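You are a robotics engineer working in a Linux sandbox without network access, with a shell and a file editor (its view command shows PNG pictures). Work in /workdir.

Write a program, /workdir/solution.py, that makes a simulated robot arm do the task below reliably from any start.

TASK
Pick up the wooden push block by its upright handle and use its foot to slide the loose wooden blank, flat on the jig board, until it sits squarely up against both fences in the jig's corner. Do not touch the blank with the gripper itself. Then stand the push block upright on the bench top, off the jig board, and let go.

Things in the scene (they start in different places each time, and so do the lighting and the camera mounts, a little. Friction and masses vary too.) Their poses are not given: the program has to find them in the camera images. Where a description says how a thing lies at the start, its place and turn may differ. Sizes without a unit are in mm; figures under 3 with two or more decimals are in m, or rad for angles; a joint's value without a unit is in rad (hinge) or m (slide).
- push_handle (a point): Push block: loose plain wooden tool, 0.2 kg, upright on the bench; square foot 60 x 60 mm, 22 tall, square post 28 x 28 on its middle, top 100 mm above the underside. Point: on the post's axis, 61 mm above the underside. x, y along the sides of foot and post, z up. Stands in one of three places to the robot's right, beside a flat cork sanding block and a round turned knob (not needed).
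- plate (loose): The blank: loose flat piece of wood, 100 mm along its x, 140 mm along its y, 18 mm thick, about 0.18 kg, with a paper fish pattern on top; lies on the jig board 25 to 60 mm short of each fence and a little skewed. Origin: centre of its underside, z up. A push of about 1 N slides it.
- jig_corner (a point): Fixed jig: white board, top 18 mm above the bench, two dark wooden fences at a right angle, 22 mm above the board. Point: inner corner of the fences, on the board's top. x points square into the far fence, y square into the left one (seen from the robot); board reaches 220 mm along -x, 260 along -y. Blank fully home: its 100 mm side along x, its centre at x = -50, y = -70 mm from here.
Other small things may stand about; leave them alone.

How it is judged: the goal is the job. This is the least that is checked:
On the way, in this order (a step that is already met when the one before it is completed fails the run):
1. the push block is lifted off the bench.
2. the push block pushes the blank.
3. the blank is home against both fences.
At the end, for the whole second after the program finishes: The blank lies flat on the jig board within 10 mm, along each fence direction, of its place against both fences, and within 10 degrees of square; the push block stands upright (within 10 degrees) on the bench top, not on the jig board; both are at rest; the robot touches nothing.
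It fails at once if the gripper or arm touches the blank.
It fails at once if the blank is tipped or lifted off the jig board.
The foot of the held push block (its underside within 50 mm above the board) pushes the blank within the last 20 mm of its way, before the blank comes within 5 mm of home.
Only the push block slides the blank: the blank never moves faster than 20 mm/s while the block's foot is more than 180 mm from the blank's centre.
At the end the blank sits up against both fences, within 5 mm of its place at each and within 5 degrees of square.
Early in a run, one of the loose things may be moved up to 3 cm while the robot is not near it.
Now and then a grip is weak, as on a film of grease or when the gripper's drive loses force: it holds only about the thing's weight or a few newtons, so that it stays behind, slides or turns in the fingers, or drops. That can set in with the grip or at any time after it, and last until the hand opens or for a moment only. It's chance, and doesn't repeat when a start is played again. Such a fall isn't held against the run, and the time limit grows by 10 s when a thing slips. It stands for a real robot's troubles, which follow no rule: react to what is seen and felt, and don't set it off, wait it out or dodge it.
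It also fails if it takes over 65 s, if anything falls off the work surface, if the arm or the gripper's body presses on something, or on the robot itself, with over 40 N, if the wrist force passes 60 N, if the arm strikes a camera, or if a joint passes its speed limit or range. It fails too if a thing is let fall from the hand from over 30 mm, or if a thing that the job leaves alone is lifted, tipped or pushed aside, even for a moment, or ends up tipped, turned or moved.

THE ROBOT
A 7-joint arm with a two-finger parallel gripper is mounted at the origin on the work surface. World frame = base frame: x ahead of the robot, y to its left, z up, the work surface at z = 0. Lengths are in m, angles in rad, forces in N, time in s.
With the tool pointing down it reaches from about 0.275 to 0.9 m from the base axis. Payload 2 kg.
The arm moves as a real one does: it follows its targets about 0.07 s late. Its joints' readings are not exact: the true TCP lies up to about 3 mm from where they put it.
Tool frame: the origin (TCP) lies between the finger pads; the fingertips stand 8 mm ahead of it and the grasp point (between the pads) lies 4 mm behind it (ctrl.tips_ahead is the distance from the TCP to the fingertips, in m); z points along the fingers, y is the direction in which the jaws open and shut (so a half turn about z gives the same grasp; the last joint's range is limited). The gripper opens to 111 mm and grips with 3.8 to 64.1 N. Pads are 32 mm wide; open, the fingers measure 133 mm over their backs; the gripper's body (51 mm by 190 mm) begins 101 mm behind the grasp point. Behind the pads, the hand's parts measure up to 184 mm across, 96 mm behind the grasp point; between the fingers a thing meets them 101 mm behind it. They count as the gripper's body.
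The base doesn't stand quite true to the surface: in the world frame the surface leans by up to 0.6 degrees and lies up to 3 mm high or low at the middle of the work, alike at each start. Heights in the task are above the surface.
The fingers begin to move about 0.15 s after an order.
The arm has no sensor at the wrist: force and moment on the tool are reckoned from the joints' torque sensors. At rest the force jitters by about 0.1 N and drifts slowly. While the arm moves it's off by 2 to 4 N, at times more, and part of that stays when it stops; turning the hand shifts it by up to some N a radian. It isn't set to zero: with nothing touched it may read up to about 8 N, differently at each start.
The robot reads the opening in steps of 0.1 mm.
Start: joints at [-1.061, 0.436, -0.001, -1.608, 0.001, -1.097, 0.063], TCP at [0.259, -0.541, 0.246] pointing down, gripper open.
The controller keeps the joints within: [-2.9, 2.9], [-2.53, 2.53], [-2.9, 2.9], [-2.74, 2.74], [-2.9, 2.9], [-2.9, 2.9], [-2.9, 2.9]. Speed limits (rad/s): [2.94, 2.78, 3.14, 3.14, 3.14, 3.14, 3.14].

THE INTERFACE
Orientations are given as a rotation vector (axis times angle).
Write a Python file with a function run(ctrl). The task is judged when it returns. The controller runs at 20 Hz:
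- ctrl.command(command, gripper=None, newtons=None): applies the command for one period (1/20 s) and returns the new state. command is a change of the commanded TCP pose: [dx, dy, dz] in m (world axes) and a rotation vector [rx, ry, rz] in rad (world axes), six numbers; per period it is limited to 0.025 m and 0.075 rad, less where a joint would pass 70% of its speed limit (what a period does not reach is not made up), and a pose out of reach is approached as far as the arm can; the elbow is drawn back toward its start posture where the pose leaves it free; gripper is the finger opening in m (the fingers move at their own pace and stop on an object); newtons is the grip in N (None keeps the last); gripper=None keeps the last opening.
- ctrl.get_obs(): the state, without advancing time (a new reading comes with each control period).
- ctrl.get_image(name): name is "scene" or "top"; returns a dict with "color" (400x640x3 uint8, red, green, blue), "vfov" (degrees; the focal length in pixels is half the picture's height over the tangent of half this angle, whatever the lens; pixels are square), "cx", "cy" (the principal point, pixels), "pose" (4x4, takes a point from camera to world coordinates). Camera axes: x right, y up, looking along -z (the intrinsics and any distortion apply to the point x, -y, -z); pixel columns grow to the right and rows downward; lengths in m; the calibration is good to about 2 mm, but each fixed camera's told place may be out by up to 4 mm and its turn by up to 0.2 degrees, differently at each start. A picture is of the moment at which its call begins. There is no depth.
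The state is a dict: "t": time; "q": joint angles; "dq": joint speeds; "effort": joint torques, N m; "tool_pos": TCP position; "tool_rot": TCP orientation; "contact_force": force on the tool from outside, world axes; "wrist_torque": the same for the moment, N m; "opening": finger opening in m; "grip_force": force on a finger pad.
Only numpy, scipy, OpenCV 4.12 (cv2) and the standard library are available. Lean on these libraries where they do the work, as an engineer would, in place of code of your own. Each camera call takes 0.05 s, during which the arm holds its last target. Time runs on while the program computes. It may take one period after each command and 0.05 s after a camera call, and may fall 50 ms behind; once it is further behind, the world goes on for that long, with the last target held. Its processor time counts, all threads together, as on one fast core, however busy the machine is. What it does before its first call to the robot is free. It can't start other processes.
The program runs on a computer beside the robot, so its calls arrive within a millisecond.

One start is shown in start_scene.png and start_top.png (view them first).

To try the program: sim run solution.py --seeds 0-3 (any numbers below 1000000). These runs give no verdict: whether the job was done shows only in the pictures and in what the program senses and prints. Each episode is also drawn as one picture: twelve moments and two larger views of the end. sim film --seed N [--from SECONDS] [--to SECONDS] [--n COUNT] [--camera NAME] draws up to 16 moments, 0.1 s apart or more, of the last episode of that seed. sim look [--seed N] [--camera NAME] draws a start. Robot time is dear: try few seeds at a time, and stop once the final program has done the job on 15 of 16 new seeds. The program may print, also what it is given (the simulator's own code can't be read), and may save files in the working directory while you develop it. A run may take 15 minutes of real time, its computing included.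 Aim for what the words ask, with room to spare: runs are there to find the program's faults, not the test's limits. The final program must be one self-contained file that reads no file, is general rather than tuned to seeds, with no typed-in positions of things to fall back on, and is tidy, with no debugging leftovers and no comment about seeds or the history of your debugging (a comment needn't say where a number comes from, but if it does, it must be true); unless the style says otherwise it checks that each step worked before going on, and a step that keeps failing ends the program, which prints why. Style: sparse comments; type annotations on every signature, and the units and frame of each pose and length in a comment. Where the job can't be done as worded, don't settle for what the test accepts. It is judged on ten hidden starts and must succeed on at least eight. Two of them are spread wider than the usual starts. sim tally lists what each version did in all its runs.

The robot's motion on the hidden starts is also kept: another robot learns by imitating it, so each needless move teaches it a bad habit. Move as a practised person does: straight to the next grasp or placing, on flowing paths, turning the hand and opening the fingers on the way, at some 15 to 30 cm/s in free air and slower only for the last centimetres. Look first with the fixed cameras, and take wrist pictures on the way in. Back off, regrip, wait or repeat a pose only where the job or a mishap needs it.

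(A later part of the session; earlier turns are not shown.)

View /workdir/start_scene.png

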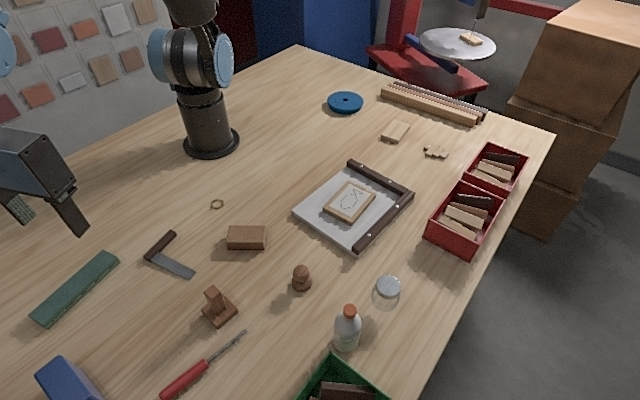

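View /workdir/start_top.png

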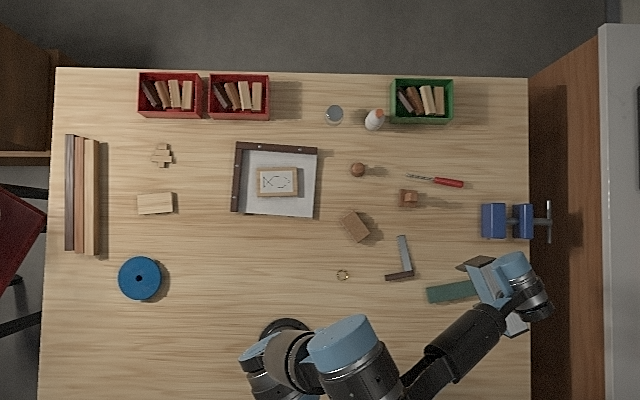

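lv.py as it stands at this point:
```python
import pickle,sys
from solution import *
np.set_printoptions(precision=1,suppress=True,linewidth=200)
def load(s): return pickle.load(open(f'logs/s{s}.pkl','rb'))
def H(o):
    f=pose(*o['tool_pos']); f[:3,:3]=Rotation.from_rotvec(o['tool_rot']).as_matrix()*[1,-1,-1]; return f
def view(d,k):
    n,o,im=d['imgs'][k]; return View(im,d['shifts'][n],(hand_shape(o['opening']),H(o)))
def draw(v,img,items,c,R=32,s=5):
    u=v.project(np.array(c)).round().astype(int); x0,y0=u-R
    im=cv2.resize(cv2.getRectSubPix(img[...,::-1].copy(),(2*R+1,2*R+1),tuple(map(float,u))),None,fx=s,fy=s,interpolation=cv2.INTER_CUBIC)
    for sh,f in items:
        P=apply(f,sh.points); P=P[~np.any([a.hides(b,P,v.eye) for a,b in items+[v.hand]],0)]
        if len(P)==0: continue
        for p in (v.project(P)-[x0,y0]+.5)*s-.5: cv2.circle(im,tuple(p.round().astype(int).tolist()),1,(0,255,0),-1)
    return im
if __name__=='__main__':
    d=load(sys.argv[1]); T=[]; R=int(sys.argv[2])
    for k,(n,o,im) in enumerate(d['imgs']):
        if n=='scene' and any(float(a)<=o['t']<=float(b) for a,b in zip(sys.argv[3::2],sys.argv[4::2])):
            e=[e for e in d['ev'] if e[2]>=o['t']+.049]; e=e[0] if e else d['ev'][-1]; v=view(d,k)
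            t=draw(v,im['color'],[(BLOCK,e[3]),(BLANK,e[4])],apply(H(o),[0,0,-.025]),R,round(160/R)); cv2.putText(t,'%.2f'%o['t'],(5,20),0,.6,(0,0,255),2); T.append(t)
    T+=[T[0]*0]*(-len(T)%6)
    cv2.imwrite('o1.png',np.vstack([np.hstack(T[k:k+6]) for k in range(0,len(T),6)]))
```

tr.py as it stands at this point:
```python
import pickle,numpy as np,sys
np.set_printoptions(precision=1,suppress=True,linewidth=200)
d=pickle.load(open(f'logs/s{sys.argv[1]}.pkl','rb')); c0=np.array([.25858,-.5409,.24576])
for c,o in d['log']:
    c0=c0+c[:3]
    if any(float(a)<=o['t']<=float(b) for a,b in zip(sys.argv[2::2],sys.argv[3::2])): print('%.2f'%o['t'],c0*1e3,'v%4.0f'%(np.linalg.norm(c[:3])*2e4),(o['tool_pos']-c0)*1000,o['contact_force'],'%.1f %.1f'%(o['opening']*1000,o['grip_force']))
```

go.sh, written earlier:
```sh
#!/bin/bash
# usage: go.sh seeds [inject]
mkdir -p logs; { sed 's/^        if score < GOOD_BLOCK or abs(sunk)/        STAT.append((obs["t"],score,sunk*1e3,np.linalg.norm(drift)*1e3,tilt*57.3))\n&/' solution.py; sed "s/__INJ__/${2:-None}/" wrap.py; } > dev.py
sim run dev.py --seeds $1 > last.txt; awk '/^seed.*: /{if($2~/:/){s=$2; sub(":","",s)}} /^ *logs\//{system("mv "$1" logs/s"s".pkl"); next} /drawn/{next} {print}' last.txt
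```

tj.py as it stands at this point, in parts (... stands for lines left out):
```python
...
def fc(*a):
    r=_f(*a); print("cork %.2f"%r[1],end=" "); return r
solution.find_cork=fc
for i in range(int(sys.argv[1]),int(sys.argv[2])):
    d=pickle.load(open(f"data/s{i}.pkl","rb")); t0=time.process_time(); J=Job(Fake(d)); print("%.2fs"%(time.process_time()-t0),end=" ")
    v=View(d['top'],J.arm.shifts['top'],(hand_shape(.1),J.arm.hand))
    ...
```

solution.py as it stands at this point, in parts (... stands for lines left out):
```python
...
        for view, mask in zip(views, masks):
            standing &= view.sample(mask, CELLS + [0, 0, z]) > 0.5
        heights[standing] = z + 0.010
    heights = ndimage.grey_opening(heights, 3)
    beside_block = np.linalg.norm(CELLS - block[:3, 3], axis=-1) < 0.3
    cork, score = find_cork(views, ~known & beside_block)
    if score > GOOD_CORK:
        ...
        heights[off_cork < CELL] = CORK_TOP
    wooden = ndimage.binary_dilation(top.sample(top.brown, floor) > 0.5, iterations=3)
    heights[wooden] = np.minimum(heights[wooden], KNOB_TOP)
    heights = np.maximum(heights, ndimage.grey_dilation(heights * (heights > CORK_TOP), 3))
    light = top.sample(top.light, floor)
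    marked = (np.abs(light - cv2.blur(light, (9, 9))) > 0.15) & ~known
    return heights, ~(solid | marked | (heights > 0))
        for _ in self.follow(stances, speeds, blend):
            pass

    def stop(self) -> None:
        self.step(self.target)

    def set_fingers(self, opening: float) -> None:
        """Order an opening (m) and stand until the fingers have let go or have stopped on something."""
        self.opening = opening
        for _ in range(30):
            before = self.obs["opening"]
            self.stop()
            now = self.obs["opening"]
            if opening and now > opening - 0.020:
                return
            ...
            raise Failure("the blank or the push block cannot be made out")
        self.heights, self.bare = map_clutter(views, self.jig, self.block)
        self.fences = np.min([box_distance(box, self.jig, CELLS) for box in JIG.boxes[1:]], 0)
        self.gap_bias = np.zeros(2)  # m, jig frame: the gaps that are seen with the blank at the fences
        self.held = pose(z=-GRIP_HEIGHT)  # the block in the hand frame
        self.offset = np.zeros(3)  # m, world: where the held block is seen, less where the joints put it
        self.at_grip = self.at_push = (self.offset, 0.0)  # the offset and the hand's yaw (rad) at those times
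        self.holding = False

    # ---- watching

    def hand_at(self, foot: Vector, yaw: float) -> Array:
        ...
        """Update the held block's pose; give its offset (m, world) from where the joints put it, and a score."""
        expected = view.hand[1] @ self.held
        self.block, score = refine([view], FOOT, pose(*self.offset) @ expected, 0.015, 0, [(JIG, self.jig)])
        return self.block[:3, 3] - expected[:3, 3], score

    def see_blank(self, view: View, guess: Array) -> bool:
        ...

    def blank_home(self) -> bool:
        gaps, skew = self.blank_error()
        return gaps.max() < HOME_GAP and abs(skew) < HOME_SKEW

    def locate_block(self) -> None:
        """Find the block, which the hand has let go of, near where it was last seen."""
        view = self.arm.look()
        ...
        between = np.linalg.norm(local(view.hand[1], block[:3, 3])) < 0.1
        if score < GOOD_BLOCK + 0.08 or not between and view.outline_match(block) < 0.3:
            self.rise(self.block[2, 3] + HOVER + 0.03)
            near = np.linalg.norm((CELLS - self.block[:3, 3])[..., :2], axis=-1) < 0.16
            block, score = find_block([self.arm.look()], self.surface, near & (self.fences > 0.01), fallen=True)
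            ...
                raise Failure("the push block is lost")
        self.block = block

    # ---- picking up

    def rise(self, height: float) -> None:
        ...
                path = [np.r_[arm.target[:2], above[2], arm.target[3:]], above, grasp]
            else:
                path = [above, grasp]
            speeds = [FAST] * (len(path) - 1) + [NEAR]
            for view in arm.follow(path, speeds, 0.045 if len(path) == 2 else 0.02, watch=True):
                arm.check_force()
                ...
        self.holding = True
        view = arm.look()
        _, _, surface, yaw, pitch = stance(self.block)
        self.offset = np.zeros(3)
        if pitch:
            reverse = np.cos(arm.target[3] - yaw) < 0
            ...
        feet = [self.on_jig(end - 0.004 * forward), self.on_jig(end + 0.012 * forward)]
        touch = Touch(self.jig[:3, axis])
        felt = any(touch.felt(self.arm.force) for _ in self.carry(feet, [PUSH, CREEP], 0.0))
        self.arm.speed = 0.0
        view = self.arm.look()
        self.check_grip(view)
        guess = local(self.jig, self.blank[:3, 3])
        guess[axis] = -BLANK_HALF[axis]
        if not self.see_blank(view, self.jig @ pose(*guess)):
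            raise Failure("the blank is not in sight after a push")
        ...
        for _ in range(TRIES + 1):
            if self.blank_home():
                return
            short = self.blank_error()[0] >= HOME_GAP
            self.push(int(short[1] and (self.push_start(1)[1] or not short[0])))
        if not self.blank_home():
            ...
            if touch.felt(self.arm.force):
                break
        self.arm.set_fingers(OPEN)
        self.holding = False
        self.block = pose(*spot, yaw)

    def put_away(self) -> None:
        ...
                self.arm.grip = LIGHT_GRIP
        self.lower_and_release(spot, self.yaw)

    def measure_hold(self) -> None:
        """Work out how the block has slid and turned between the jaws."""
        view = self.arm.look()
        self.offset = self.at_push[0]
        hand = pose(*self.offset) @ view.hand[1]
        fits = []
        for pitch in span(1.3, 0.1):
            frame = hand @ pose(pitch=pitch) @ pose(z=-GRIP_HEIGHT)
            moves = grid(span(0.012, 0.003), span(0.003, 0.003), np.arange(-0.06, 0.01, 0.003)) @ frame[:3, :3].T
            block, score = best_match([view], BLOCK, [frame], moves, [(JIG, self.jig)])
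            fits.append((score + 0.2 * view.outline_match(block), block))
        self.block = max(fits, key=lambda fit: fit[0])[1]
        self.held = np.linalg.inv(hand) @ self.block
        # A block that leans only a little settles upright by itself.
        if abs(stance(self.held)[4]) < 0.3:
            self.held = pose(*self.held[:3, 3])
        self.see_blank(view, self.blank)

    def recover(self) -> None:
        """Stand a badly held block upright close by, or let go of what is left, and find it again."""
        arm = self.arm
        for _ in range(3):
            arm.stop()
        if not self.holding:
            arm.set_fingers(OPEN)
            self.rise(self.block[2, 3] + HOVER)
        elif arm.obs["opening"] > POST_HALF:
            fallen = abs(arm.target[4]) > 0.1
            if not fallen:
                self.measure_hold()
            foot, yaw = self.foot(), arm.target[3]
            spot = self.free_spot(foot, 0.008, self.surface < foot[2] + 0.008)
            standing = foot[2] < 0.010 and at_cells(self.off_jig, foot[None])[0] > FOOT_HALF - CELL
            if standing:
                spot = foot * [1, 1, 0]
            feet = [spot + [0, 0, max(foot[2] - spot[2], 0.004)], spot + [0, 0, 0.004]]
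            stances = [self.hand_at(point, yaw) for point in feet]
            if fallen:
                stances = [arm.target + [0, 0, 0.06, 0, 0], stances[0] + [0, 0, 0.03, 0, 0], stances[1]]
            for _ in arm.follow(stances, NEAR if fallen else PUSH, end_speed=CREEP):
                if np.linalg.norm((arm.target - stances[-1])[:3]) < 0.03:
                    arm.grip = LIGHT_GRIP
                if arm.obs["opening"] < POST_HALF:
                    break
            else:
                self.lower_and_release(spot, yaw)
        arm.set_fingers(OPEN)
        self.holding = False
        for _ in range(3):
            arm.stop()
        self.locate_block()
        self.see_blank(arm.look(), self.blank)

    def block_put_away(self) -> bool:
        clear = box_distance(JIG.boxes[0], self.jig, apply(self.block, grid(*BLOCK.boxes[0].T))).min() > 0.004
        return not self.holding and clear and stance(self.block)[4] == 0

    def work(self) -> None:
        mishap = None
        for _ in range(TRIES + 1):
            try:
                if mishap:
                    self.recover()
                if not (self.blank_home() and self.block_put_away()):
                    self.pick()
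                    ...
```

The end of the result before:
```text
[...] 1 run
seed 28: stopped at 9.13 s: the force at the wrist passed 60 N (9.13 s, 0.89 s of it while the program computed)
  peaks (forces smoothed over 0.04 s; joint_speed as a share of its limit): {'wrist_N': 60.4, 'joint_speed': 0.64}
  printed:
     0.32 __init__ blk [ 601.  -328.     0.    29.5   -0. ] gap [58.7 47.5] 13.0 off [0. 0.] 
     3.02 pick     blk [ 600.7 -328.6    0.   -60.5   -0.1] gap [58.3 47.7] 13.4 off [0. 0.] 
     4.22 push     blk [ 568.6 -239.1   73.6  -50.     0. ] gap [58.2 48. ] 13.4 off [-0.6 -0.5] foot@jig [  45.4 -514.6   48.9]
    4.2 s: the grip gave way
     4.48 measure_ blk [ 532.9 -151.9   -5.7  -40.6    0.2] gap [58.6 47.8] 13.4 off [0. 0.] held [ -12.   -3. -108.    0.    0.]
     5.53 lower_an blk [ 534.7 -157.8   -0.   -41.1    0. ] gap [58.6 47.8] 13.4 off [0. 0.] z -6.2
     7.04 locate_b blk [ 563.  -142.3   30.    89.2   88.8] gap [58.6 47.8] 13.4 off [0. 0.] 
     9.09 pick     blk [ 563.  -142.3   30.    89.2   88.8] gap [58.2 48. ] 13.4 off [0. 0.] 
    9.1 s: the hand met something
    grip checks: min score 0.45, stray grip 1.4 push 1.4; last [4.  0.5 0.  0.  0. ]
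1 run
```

```bash
cd /workdir; ls -t pics | head -3; python3 lv.py 28 54 3.7 7.5 8.3 9.2; cp o1.png o2.png; python3 lv.py 26 54 2.6 3.6; python3 tr.py 28 3.8 4.5 8.7 9.2; sim film --seed 28 --from 3.9 --to 9.1 --n 16
```

View /workdir/o2.png

View /workdir/o1.png

```text
film_71_28.png
film_70_43.png
film_69_29.png
3.82 [ 578.4 -260.7  121.8] v 405 [  4.2 -16.7   1. ] [-2.8 -0.5  3.7] 27.9 30.0
3.87 [ 574.1 -247.9  121.8] v 270 [  6.2 -18.6   1.5] [-1.8 -1.   2.9] 27.9 30.0
3.92 [ 569.8 -235.1  121.8] v 270 [  5.7 -17.6   0.9] [-2.8  1.3  3.5] 27.9 30.0
3.97 [ 563.3 -215.9  121.8] v 405 [  6.5 -22.3   0.6] [-3.1  0.3  2.9] 27.9 30.0
4.07 [ 557.8 -199.4  119.7] v 352 [  3.3 -11.9   3.4] [-2.6  3.   4.6] 27.9 30.0
4.12 [ 554.6 -189.9  116.5] v 210 [  5.  -12.3   6.2] [-1.7 -0.   5. ] 27.9 30.0
4.17 [ 551.1 -179.5  111.3] v 243 [  5.6 -12.6   8.9] [-1.9  1.7  5. ] 27.9 30.0
4.22 [ 545.7 -163.4  101.2] v 396 [  7.3 -18.4  14.6] [-1.7  0.7  6.7] 31.5 0.0
4.27 [ 545.7 -163.4  101.2] v   0 [ 3.4 -6.4  7.3] [-2.1  3.5  5. ] 33.2 0.0
4.32 [ 545.7 -163.4  101.2] v   0 [-1.1  2.9  2.3] [-5.   4.9  4.7] 33.7 0.9
4.37 [ 545.7 -163.4  101.2] v   0 [-1.5  5.8  1.2] [-2.8  3.4  5.9] 33.9 0.2
8.74 [563.9 -78.5  93.8] v 151 [-1.5 -3.4 10.4] [-3.1  4.   5.8] 70.0 0.0
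8.79 [564.  -78.3  81. ] v 256 [-1.4 -3.2 16.2] [-4.4  4.3  6.7] 70.0 0.0
8.89 [564.  -78.3  67.5] v 270 [-1.6 -2.9 13. ] [-4.4  3.7  5.9] 70.0 0.0
8.94 [564.  -78.3  58.5] v 180 [-0.9 -3.  14.4] [-3.9  3.8  6.2] 70.0 0.0
8.99 [564.  -78.3  49.9] v 171 [-0.  -2.9 13.8] [-3.   4.1  5.5] 70.0 0.0
9.04 [564.  -78.3  40.7] v 184 [-0.1 -2.8 13.4] [-3.8  4.2  5. ] 70.0 0.0
picture: /workdir/pics/part_0_28.png
```

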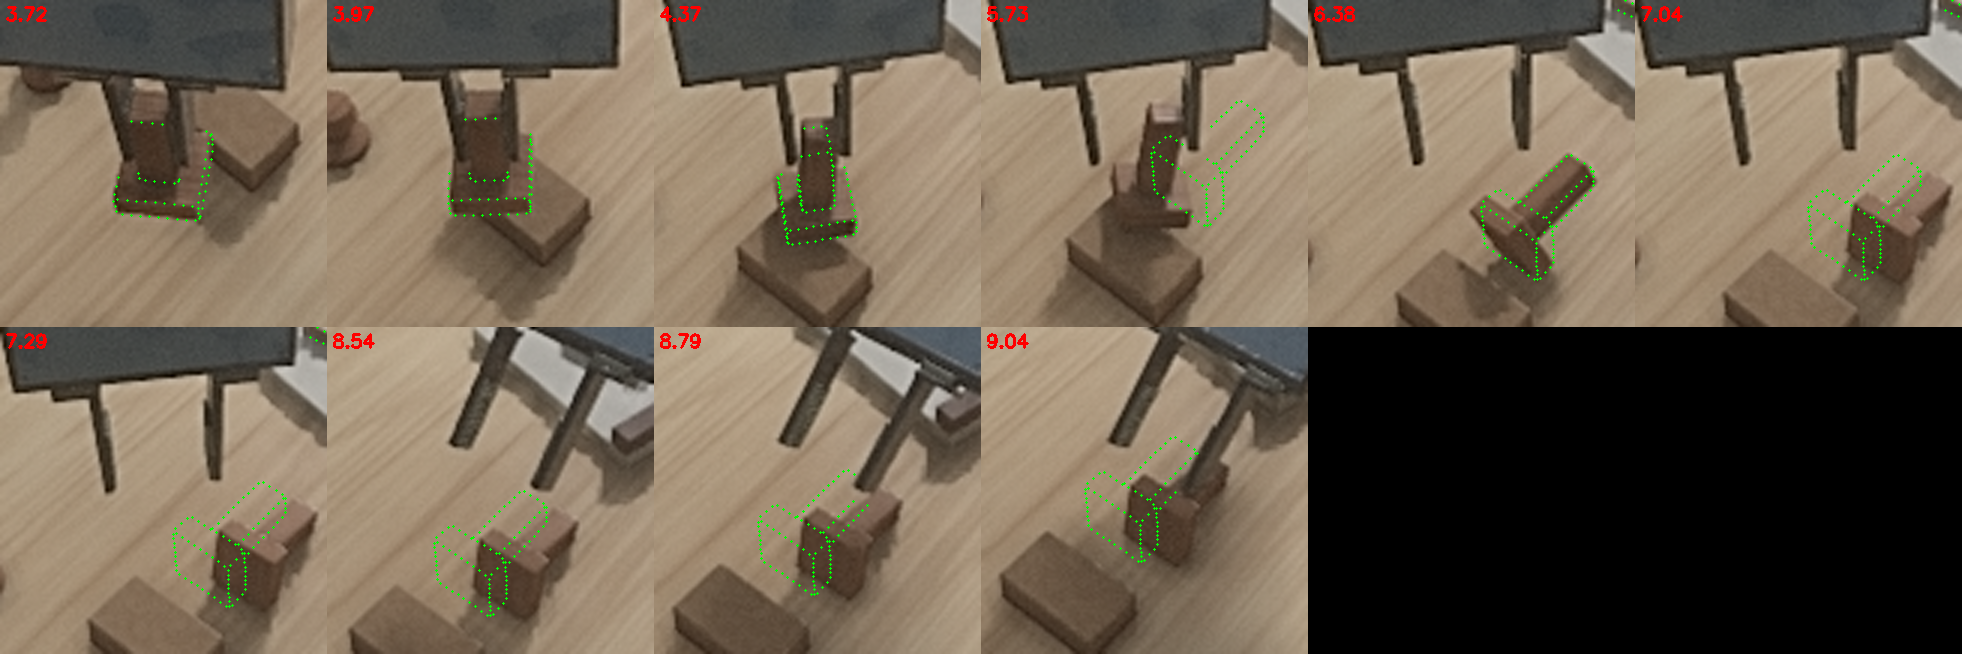

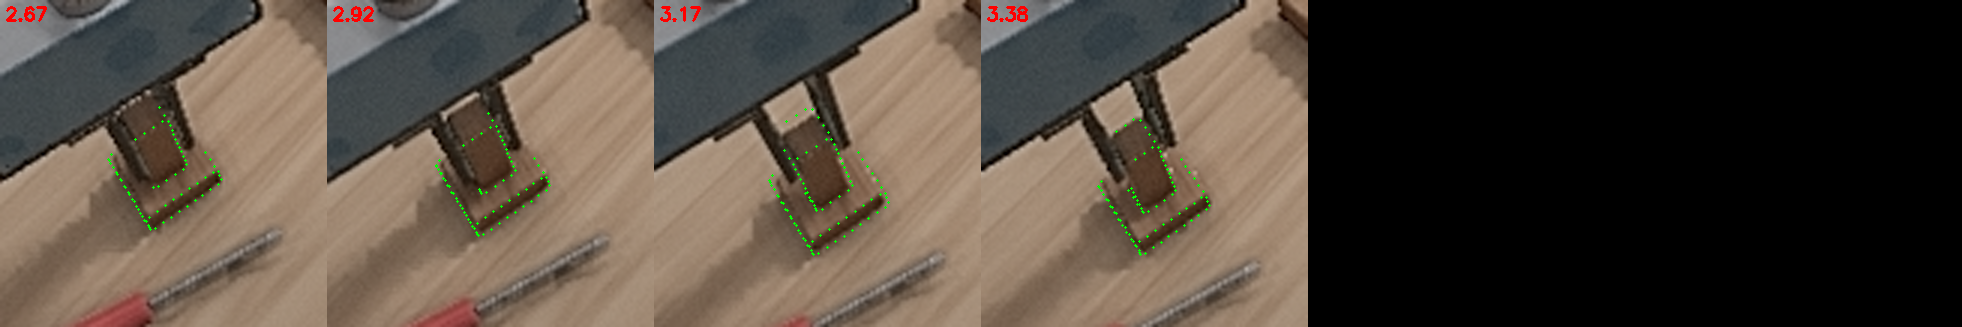

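```bash
cd /workdir; python3 - <<'E'
s=open('solution.py').read()
def rep(a,b):
    global s
    assert s.count(a)==1,(s.count(a),a); s=s.replace(a,b)
rep("""    heights = ndimage.grey_opening(heights, 3)
""","")
rep("""    heights = np.maximum(heights, ndimage.grey_dilation(heights * (heights > CORK_TOP), 3))
""","""    # Slivers that seem tall are shadows; what stays tall gets a margin.
    tall = ndimage.grey_opening(heights * (heights > CORK_TOP), 5)
    heights = np.maximum(np.minimum(heights, CORK_TOP), ndimage.grey_dilation(tall, 3))
""")
a=s.index("    def locate_block"); b=s.index("    # ---- picking up")
s=s[:a]+'''    def block_still_there(self, reach: float, turn: float) -> bool:
        """Look for the free block within a reach (m) and turn (rad) of its last pose; update that if seen."""
        view = self.arm.look()
        block, score = refine([view], BLOCK, self.block, reach, turn, [(JIG, self.jig)])
        if score < GOOD_BLOCK or view.outline_match(block) < 0.1:
            return False
        self.block = block
        return True

    def locate_block(self) -> None:
        """Find the block, which the hand has let go of, near where it was last seen."""
        if self.block_still_there(0.015, 0.25):
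            return
        self.rise(HOVER + 0.04)
        near = (np.linalg.norm((CELLS - self.block[:3, 3])[..., :2], axis=-1) < 0.16) & (self.fences > 0.01)
        for _ in range(3):
            self.block, _ = find_block([self.arm.look()], self.surface, near, fallen=True)
            # A second look shows whether it has come to rest.
            if self.block_still_there(0.003, 0.0):
                return
        raise Failure("the push block is lost")

'''+s[b:]
a=s.index("    def measure_hold"); b=s.index("    def block_put_away")
s=s[:a]+'''    def measure_hold(self) -> None:
        """Work out how the block has slid and turned between the jaws."""
        view = self.arm.look()
        self.offset = self.at_push[0]
        hand = pose(*self.offset) @ view.hand[1]
        fits = []
        for pitch, aside in grid(span(1.2, 0.1), span(0.016, 0.008)):
            frame = hand @ pose(aside, pitch=pitch) @ pose(z=-GRIP_HEIGHT)
            moves = grid(span(0.003, 0.003), span(0.003, 0.003), np.arange(-0.06, 0.01, 0.003)) @ frame[:3, :3].T
            moves = moves[moves[:, 2] + apply(frame, FOOT.points)[:, 2].min() > -0.010]
            if len(moves):
                block, score = best_match([view], BLOCK, [frame], moves, [(JIG, self.jig)])
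                fits.append((score + 0.2 * view.outline_match(block) - 2 * abs(aside), block))
        self.block = max(fits, key=lambda fit: fit[0])[1]
        self.held = np.linalg.inv(hand) @ self.block
        # A block that leans only a little settles upright by itself.
        if abs(stance(self.held)[4]) < 0.3:
            self.held = pose(*self.held[:3, 3])
        self.see_blank(view, self.blank)

    def spot_for_regrip(self) -> Array:
        """The nearest surface point (m, world) on which the badly held block can stand."""
        foot = self.foot()
        sole = foot + level_moves(FOOT_HALF + 0.016, CELL)
        stayed_behind = np.linalg.norm(foot - self.picked_from) < 0.015
        clear = not at_cells(self.heights + self.surface, sole).any()
        if stayed_behind or clear:
            return np.r_[foot[:2], self.picked_from[2] * stayed_behind]
        return self.free_spot(foot, 0.010, self.surface < max(foot[2], 0) + 0.010)

    def stand_up(self) -> None:
        """Stand a badly held block upright close by, unless it drops on the way."""
        arm = self.arm
        fallen = abs(arm.target[4]) > 0.1
        if not fallen:
            self.measure_hold()
        spot, yaw = self.spot_for_regrip(), arm.target[3]
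        path = [self.hand_at(np.r_[spot[:2], z], yaw) for z in (max(self.foot()[2], spot[2] + 0.004), spot[2] + 0.004)]
        if fallen:
            path = [arm.target + [0, 0, 0.05, 0, 0], path[1] + [0, 0, 0.045, 0, 0], path[1]]
        for _ in arm.follow(path, NEAR if fallen else PUSH, end_speed=CREEP):
            if np.linalg.norm(self.foot() - spot) < CARRY_HEIGHT and abs(arm.target[4] - path[-1][4]) < 0.1:
                arm.grip = LIGHT_GRIP
            if arm.obs["opening"] < POST_HALF:
                return
        self.lower_and_release(spot, yaw)

    def recover(self) -> None:
        """After a mishap, get the block out of the hand and find it and the blank again."""
        arm = self.arm
        arm.settle()
        if not self.holding:
            arm.set_fingers(OPEN)
            self.rise(self.block[2, 3] + HOVER)
        elif arm.obs["opening"] > POST_HALF:
            self.stand_up()
        arm.set_fingers(OPEN)
        self.holding = False
        arm.settle()
        self.locate_block()
        self.see_blank(arm.look(), self.blank)

'''+s[b:]
rep("""    def stop(self) -> None:
        self.step(self.target)
""","""    def settle(self) -> None:
        \"\"\"Hold the target until the arm has caught up with it.\"\"\"
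        for _ in range(3):
            self.step(self.target)
""")
rep("            self.stop()\n","            self.step(self.target)\n")
rep("""        self.offset = np.zeros(3)
        if pitch:""","""        self.offset, self.picked_from = np.zeros(3), self.block[:3, 3] * [1, 1, not pitch]
        if pitch:""")
rep("""        self.holding = False

    # ---- watching""","""        self.picked_from = self.block[:3, 3]  # m, world
        self.holding = False

    # ---- watching""")
rep("stayed_behind = np.linalg.norm(foot - self.picked_from) < 0.015","stayed_behind = np.linalg.norm(foot - self.picked_from) < 0.015 and abs(self.arm.target[4]) < 0.1")
rep("self.block[:3, 3] * [1, 1, not pitch]","self.block[:3, 3]")
rep("speeds = [FAST] * (len(path) - 1) + [NEAR]","speeds = [FAST] * (len(path) - 1) + [PUSH if grasp[4] else NEAR]")
rep("""        self.gap_bias =""","""        self.pushed = np.zeros(2, bool)  # whether a push along the jig's x and y has been completed
        self.gap_bias =""")
rep("return gaps.max() < HOME_GAP and","return self.pushed.all() and gaps.max() < HOME_GAP and")
rep("""        self.arm.speed = 0.0
        view = self.arm.look()
        self.check_grip(view)
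""","""        self.arm.speed = 0.0
        view = self.arm.look()
        self.check_grip(view)
        self.pushed[axis] = True
""")
rep("short = self.blank_error()[0] >= HOME_GAP","short = (self.blank_error()[0] >= HOME_GAP) | ~self.pushed")
open('solution.py','w').write(s)
E
python3 tj.py 0 48 | awk '{printf "%s(z%s) ",$4,$6}'; echo
./go.sh 26 "dict(at=('line_up',1),delay=-.01,dur=99,kind='open',hide=1)"
./go.sh 28 "dict(at=('line_up',1),delay=.8,dur=.3,kind='open',gap=.034,hide=0)"
./go.sh 33 "dict(at=('put_away',1),delay=.45,dur=.4,kind='open',gap=.06,hide=0)"
./go.sh 32 "dict(at=('line_up',1),delay=.8,dur=.5,kind='open',gap=.06,hide=0)"
```

```bash
cd /workdir; sed -i 's/for i in range(int(sys.argv\[1\]),int(sys.argv\[2\])):/for i in eval(sys.argv[1]):/' tj.py; python3 tj.py "(2,5,6,10,11,12,18,22,23,25,28,33,39,40,43,45,46,36,30,26)" >/dev/null
```

View /workdir/o1.png

```text
0(z31) 1(z43) 2(z73) 3(z31) 4(z43) 5(z43) 6(z31) 7(z31) 8(z43) 9(z43) 10(z43) 11(z43) 12(z43) 13(z31) 14(z31) 15(z43) 16(z31) 17(z31) 18(z43) 19(z31) 20(z43) 21(z31) 22(z31) 23(z43) 24(z43) 25(z31) 26(z43) 27(z43) 28(z43) 29(z31) 30(z31) 31(z43) 32(z31) 33(z31) 34(z31) 35(z31) 36(z43) 37(z31) 38(z31) 39(z31) 40(z43) 41(z31) 42(z31) 43(z43) 44(z31) 45(z43) 46(z43) 47(z31) 
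seed 26: ran (19.79 s, 0.44 s of it while the program computed)
  peaks (forces smoothed over 0.04 s; joint_speed as a share of its limit): {'wrist_N': 13.07, 'joint_speed': 0.26}
  printed:
     0.32 __init__ blk [ 556.7 -441.7    0.    76.2   -0. ] gap [31.5 40.5] -8.7 off [0. 0.] 
     2.72 pick     blk [ 554.1 -443.2    0.   -13.8   -0.1] gap [31.6 41.5] -9.1 off [-2.7 -1. ] 
     3.22 push     blk [ 574.1 -449.    42.1  -13.7   -0.4] gap [31.6 41.5] -9.1 off [-1.  -1.5] foot@jig [-173.1 -556.    27.1]
    3.2 s: the block slipped in the fingers
     3.53 measure_ blk [ 557.3 -433.3   -6.1  -13.1   -6. ] gap [31.6 41.5] -9.1 off [-2.7 -1. ] held [ -1.1   0.  -98.8   0.    0. ]
     4.78 lower_an blk [ 554.8 -433.7    0.   -13.2    0. ] gap [31.6 41.5] -9.1 off [-2.7 -1. ] z -9.5
     5.03 locate_b blk [ 557.8 -434.7    0.   -13.2   -0. ] gap [31.6 41.5] -9.1 off [-2.7 -1. ] 
     6.03 pick     blk [ 556.5 -436.2    0.   -13.2   -0.1] gap [31.6 41.5] -9.1 off [-1.7 -1. ] 
     7.28 push     blk [ 606.5 -269.3   44.    -1.6   -0.1] gap [31.6 41.5] -9.1 off [-2.  -1.9] foot@jig [-117.7 -370.6   25.7]
    7.3 s: the block slipped in the fingers
     7.59 measure_ blk [ 589.4 -232.2   -1.9    0.7   -0.2] gap [31.7 41.8] -9.5 off [-1.7 -1. ] held [-11.   3. -96.   0.   0.]
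     9.84 lower_an blk [ 676.  -248.     0.     0.1    0. ] gap [31.7 41.8] -9.5 off [-1.7 -1. ] z -9.6
    10.09 locate_b blk [ 690.7 -240.3    0.     1.    -0. ] gap [31.7 41.8] -9.5 off [-1.7 -1. ] 
    11.09 pick     blk [ 691.5 -243.4    0.     1.    -0.1] gap [32.4 42.4] -10.6 off [ 0.7 -2. ] 
    13.39 push     blk [614.  -50.4  27.1   5.9  -0.2] gap [33.5 -0.8] -0.7 off [ 1.8 -2.7] foot@jig [ -78.5 -172.7    9.1]
    15.79 push     blk [550.2  51.3  26.6   5.9   0.2] gap [0.  2.1] 0.4 off [ 0.9 -2. ] foot@jig [-131.4  -67.2    8.5]
    17.74 lower_an blk [408.   28.    0.    5.9   0. ] gap [0.  2.1] 0.4 off [ 3.2 -1. ] z -4.2
    18.49 locate_b blk [409.3  25.7   0.    5.9  -0. ] gap [0.  2.1] 0.4 off [ 3.2 -1. ] 
    Done: the blank is home and the push block stands on the bench.
    grip checks: min score 0.43, stray grip 19.1 push 19.1; last [16.8  0.5  1.3  3.3  0. ]
1 run
seed 28: ran (16.79 s, 0.39 s of it while the program computed)
  peaks (forces smoothed over 0.04 s; joint_speed as a share of its limit): {'wrist_N': 14.58, 'joint_speed': 0.22}
  printed:
     0.33 __init__ blk [ 601.  -328.     0.    29.5   -0. ] gap [58.7 47.5] 13.0 off [0. 0.] 
     3.03 pick     blk [ 598.7 -329.6    0.   -60.5   -0.1] gap [58.3 47.7] 13.4 off [-2. -1.] 
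     4.03 push     blk [ 546.9 -214.2   44.3  -47.5   -0.1] gap [58.6 47.8] 13.4 off [-0.9 -0.7] foot@jig [  54.2 -532.6   26.1]
    4.0 s: the block slipped in the fingers
     4.34 measure_ blk [ 555.1 -188.5   39.   -44.3   -0.3] gap [58.6 47.8] 13.8 off [-2. -1.] held [ -3.  -0. -57.   0.   0.]
     6.34 lower_an blk [ 568.  -120.     0.   -44.8    0. ] gap [58.6 47.8] 13.8 off [-2. -1.] z -1.4
     6.59 locate_b blk [ 567.3 -119.3    0.   -43.9   -0. ] gap [58.6 47.8] 13.8 off [-2. -1.] 
     7.34 pick     blk [ 566.4 -121.4    0.   -43.9   -0.1] gap [58.9 46.5] 11.9 off [-1.  -1.7] 
    10.14 push     blk [488.1 189.8  26.9 -13.4  -0. ] gap [50.9  0. ] -0.0 off [2.7 0.3] foot@jig [-103.8 -167.9    8.7]
    12.74 push     blk [482.4 290.1  26.5 -13.3   0.1] gap [ 0.  -1.6] 0.7 off [ 1.5 -0.1] foot@jig [-131.4  -70.6    8.4]
    14.69 lower_an blk [344.  328.    0.  -13.4   0. ] gap [ 0.  -1.6] 0.7 off [1.8 0.2] z -4.4
    15.44 locate_b blk [348.  324.7   0.  -15.9  -0. ] gap [ 0.  -1.6] 0.7 off [1.8 0.2] 
    Done: the blank is home and the push block stands on the bench.
    grip checks: min score 0.30, stray grip 13.9 push 13.9; last [13.7  0.6  0.3  2.8  0. ]
1 run
seed 33: ran (15.66 s, 0.46 s of it while the program computed)
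  peaks (forces smoothed over 0.04 s; joint_speed as a share of its limit): {'wrist_N': 16.9, 'joint_speed': 0.28}
  printed:
     0.32 __init__ blk [ 516.  -189.     0.    64.1   -0. ] gap [40.6 48.1] 1.1 off [0. 0.] 
    2.22 moved [ 518.  -173.7    0.    63.3   -0. ]
     3.32 pick     blk [ 515.6 -177.4    0.   -26.8   -0.1] gap [39.1 48.9] 1.1 off [-2.7 -3. ] 
     5.32 push     blk [472.4   5.7  26.7  -7.1  -0.1] gap [35.   1.2] -0.7 off [-1.5 -1. ] foot@jig [ -85.8 -171.     8.9]
     7.77 push     blk [439.2 108.6  26.5  -7.3   0.2] gap [-0.3  0.8] -0.4 off [-1.5 -1.1] foot@jig [-131.2  -72.8    8.4]
    8.5 s: the grip gave way
     8.78 measure_ blk [304.8 116.8  -7.2  -6.9  -0.2] gap [0.  0.9] -0.7 off [-0.1 -2.2] held [ -3.  -3. -90.   0.   0.]
     9.58 lower_an blk [308.  116.    0.   -7.3   0. ] gap [0.  0.9] -0.7 off [-0.1 -2.2] z -0.9
     9.83 locate_b blk [316.  110.7   0.  -15.   -0. ] gap [0.  0.9] -0.7 off [-0.1 -2.2] 
    10.83 pick     blk [322.9 105.2   0.  -14.9  -0.2] gap [-0.2  0.2] -0.4 off [ 6. -6.] 
    11.3 s: the block slipped in the fingers
    11.66 measure_ blk [312.6 103.5  40.2  -9.5  -0.1] gap [0.  0.9] -0.7 off [ 6. -6.] held [  0.  -3. -42.   0.   0.]
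    13.26 lower_an blk [308.  104.    0.   -9.6   0. ] gap [0.  0.9] -0.7 off [ 6. -6.] z -9.9
    13.51 locate_b blk [292.3 111.7   0.  -24.   -0. ] gap [0.  0.9] -0.7 off [ 6. -6.] 
    14.36 locate_b blk [301.  109.    0.  -12.1  -0. ] gap [-0.2  0.2] -0.4 off [ 6. -6.] 
    Done: the blank is home and the push block stands on the bench.
    grip checks: min score 0.47, stray grip 9.7 push 9.7; last [11.3  0.5  9.7  9.7  0. ]
1 run
seed 32: ran (17.29 s, 0.44 s of it while the program computed)
  peaks (forces smoothed over 0.04 s; joint_speed as a share of its limit): {'wrist_N': 13.36, 'joint_speed': 0.29}
  printed:
     0.34 __init__ blk [ 427.  -298.7    0.     2.5   -0. ] gap [37.  24.8] 5.7 off [0. 0.] 
     2.74 pick     blk [ 428.2 -297.1    0.     2.6   -0.2] gap [34.4 27.6] 5.7 off [0.7 2.3] 
     3.74 push     blk [ 431.5 -246.2   31.3    0.9   -0. ] gap [34.4 27.6] 5.3 off [0.3 0.1] foot@jig [ -85.9 -485.4   14. ]
    3.7 s: the grip gave way
     4.06 measure_ blk [ 441.3 -143.1   -7.6    0.1   -0.2] gap [34.5 27.3] 6.0 off [0.7 2.3] held [ -3.  -0. -90.   0.   0.]
     4.86 lower_an blk [ 439.  -148.5    0.    -0.6    0. ] gap [34.5 27.3] 6.0 off [0.7 2.3] z -0.9
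     5.11 locate_b blk [ 449.  -150.5    0.     1.1   -0. ] gap [34.5 27.3] 6.0 off [0.7 2.3] 
     6.11 pick     blk [ 447.8 -149.9    0.     1.1   -0.2] gap [34.4 27.6] 6.0 off [-2.  1.] 
     6.26 push     blk [ 447.8 -149.9    0.     1.1   -0.2] gap [34.4 27.6] 6.0 off [-2.  1.] foot@jig [ -81.1 -476.3  -16.8]
    6.3 s: the grip gave way
     6.54 measure_ blk [ 445.1 -147.3   -4.3    1.    -0.2] gap [34.4 27.6] 5.7 off [-2.  1.] held [ -3.   3. -63.   0.   0.]
     7.59 lower_an blk [ 444.  -146.6    0.     1.1    0. ] gap [34.4 27.6] 5.7 off [-2.  1.] z -6.4
     7.84 locate_b blk [ 445.3 -149.6    0.     1.1   -0. ] gap [34.4 27.6] 5.7 off [-2.  1.] 
     8.59 pick     blk [ 447.7 -149.8    0.     1.    -0. ] gap [34.4 27.6] 5.7 off [2.7 0. ] 
    10.89 push     blk [472.3 155.4  26.6  -5.1  -0.1] gap [30.8  1.3] -0.0 off [ 2.4 -0.7] foot@jig [ -82.7 -170.3    8.7]
    13.29 push     blk [433.4 258.3  26.6  -5.1   0.2] gap [-2.2 -0.2] -0.4 off [ 3.8 -0.7] foot@jig [-130.3  -72.4    8.3]
    15.24 lower_an blk [292.  292.    0.   -5.2   0. ] gap [-2.2 -0.2] -0.4 off [ 5.5 -0.3] z -4.4
    15.99 locate_b blk [296.7 286.3   0.   -7.7  -0. ] gap [-2.2 -0.2] -0.4 off [ 5.5 -0.3] 
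    Done: the blank is home and the push block stands on the bench.
    grip checks: min score 0.45, stray grip 5.9 push 5.9; last [14.3  0.5  1.3  3.   0. ]
1 run
```

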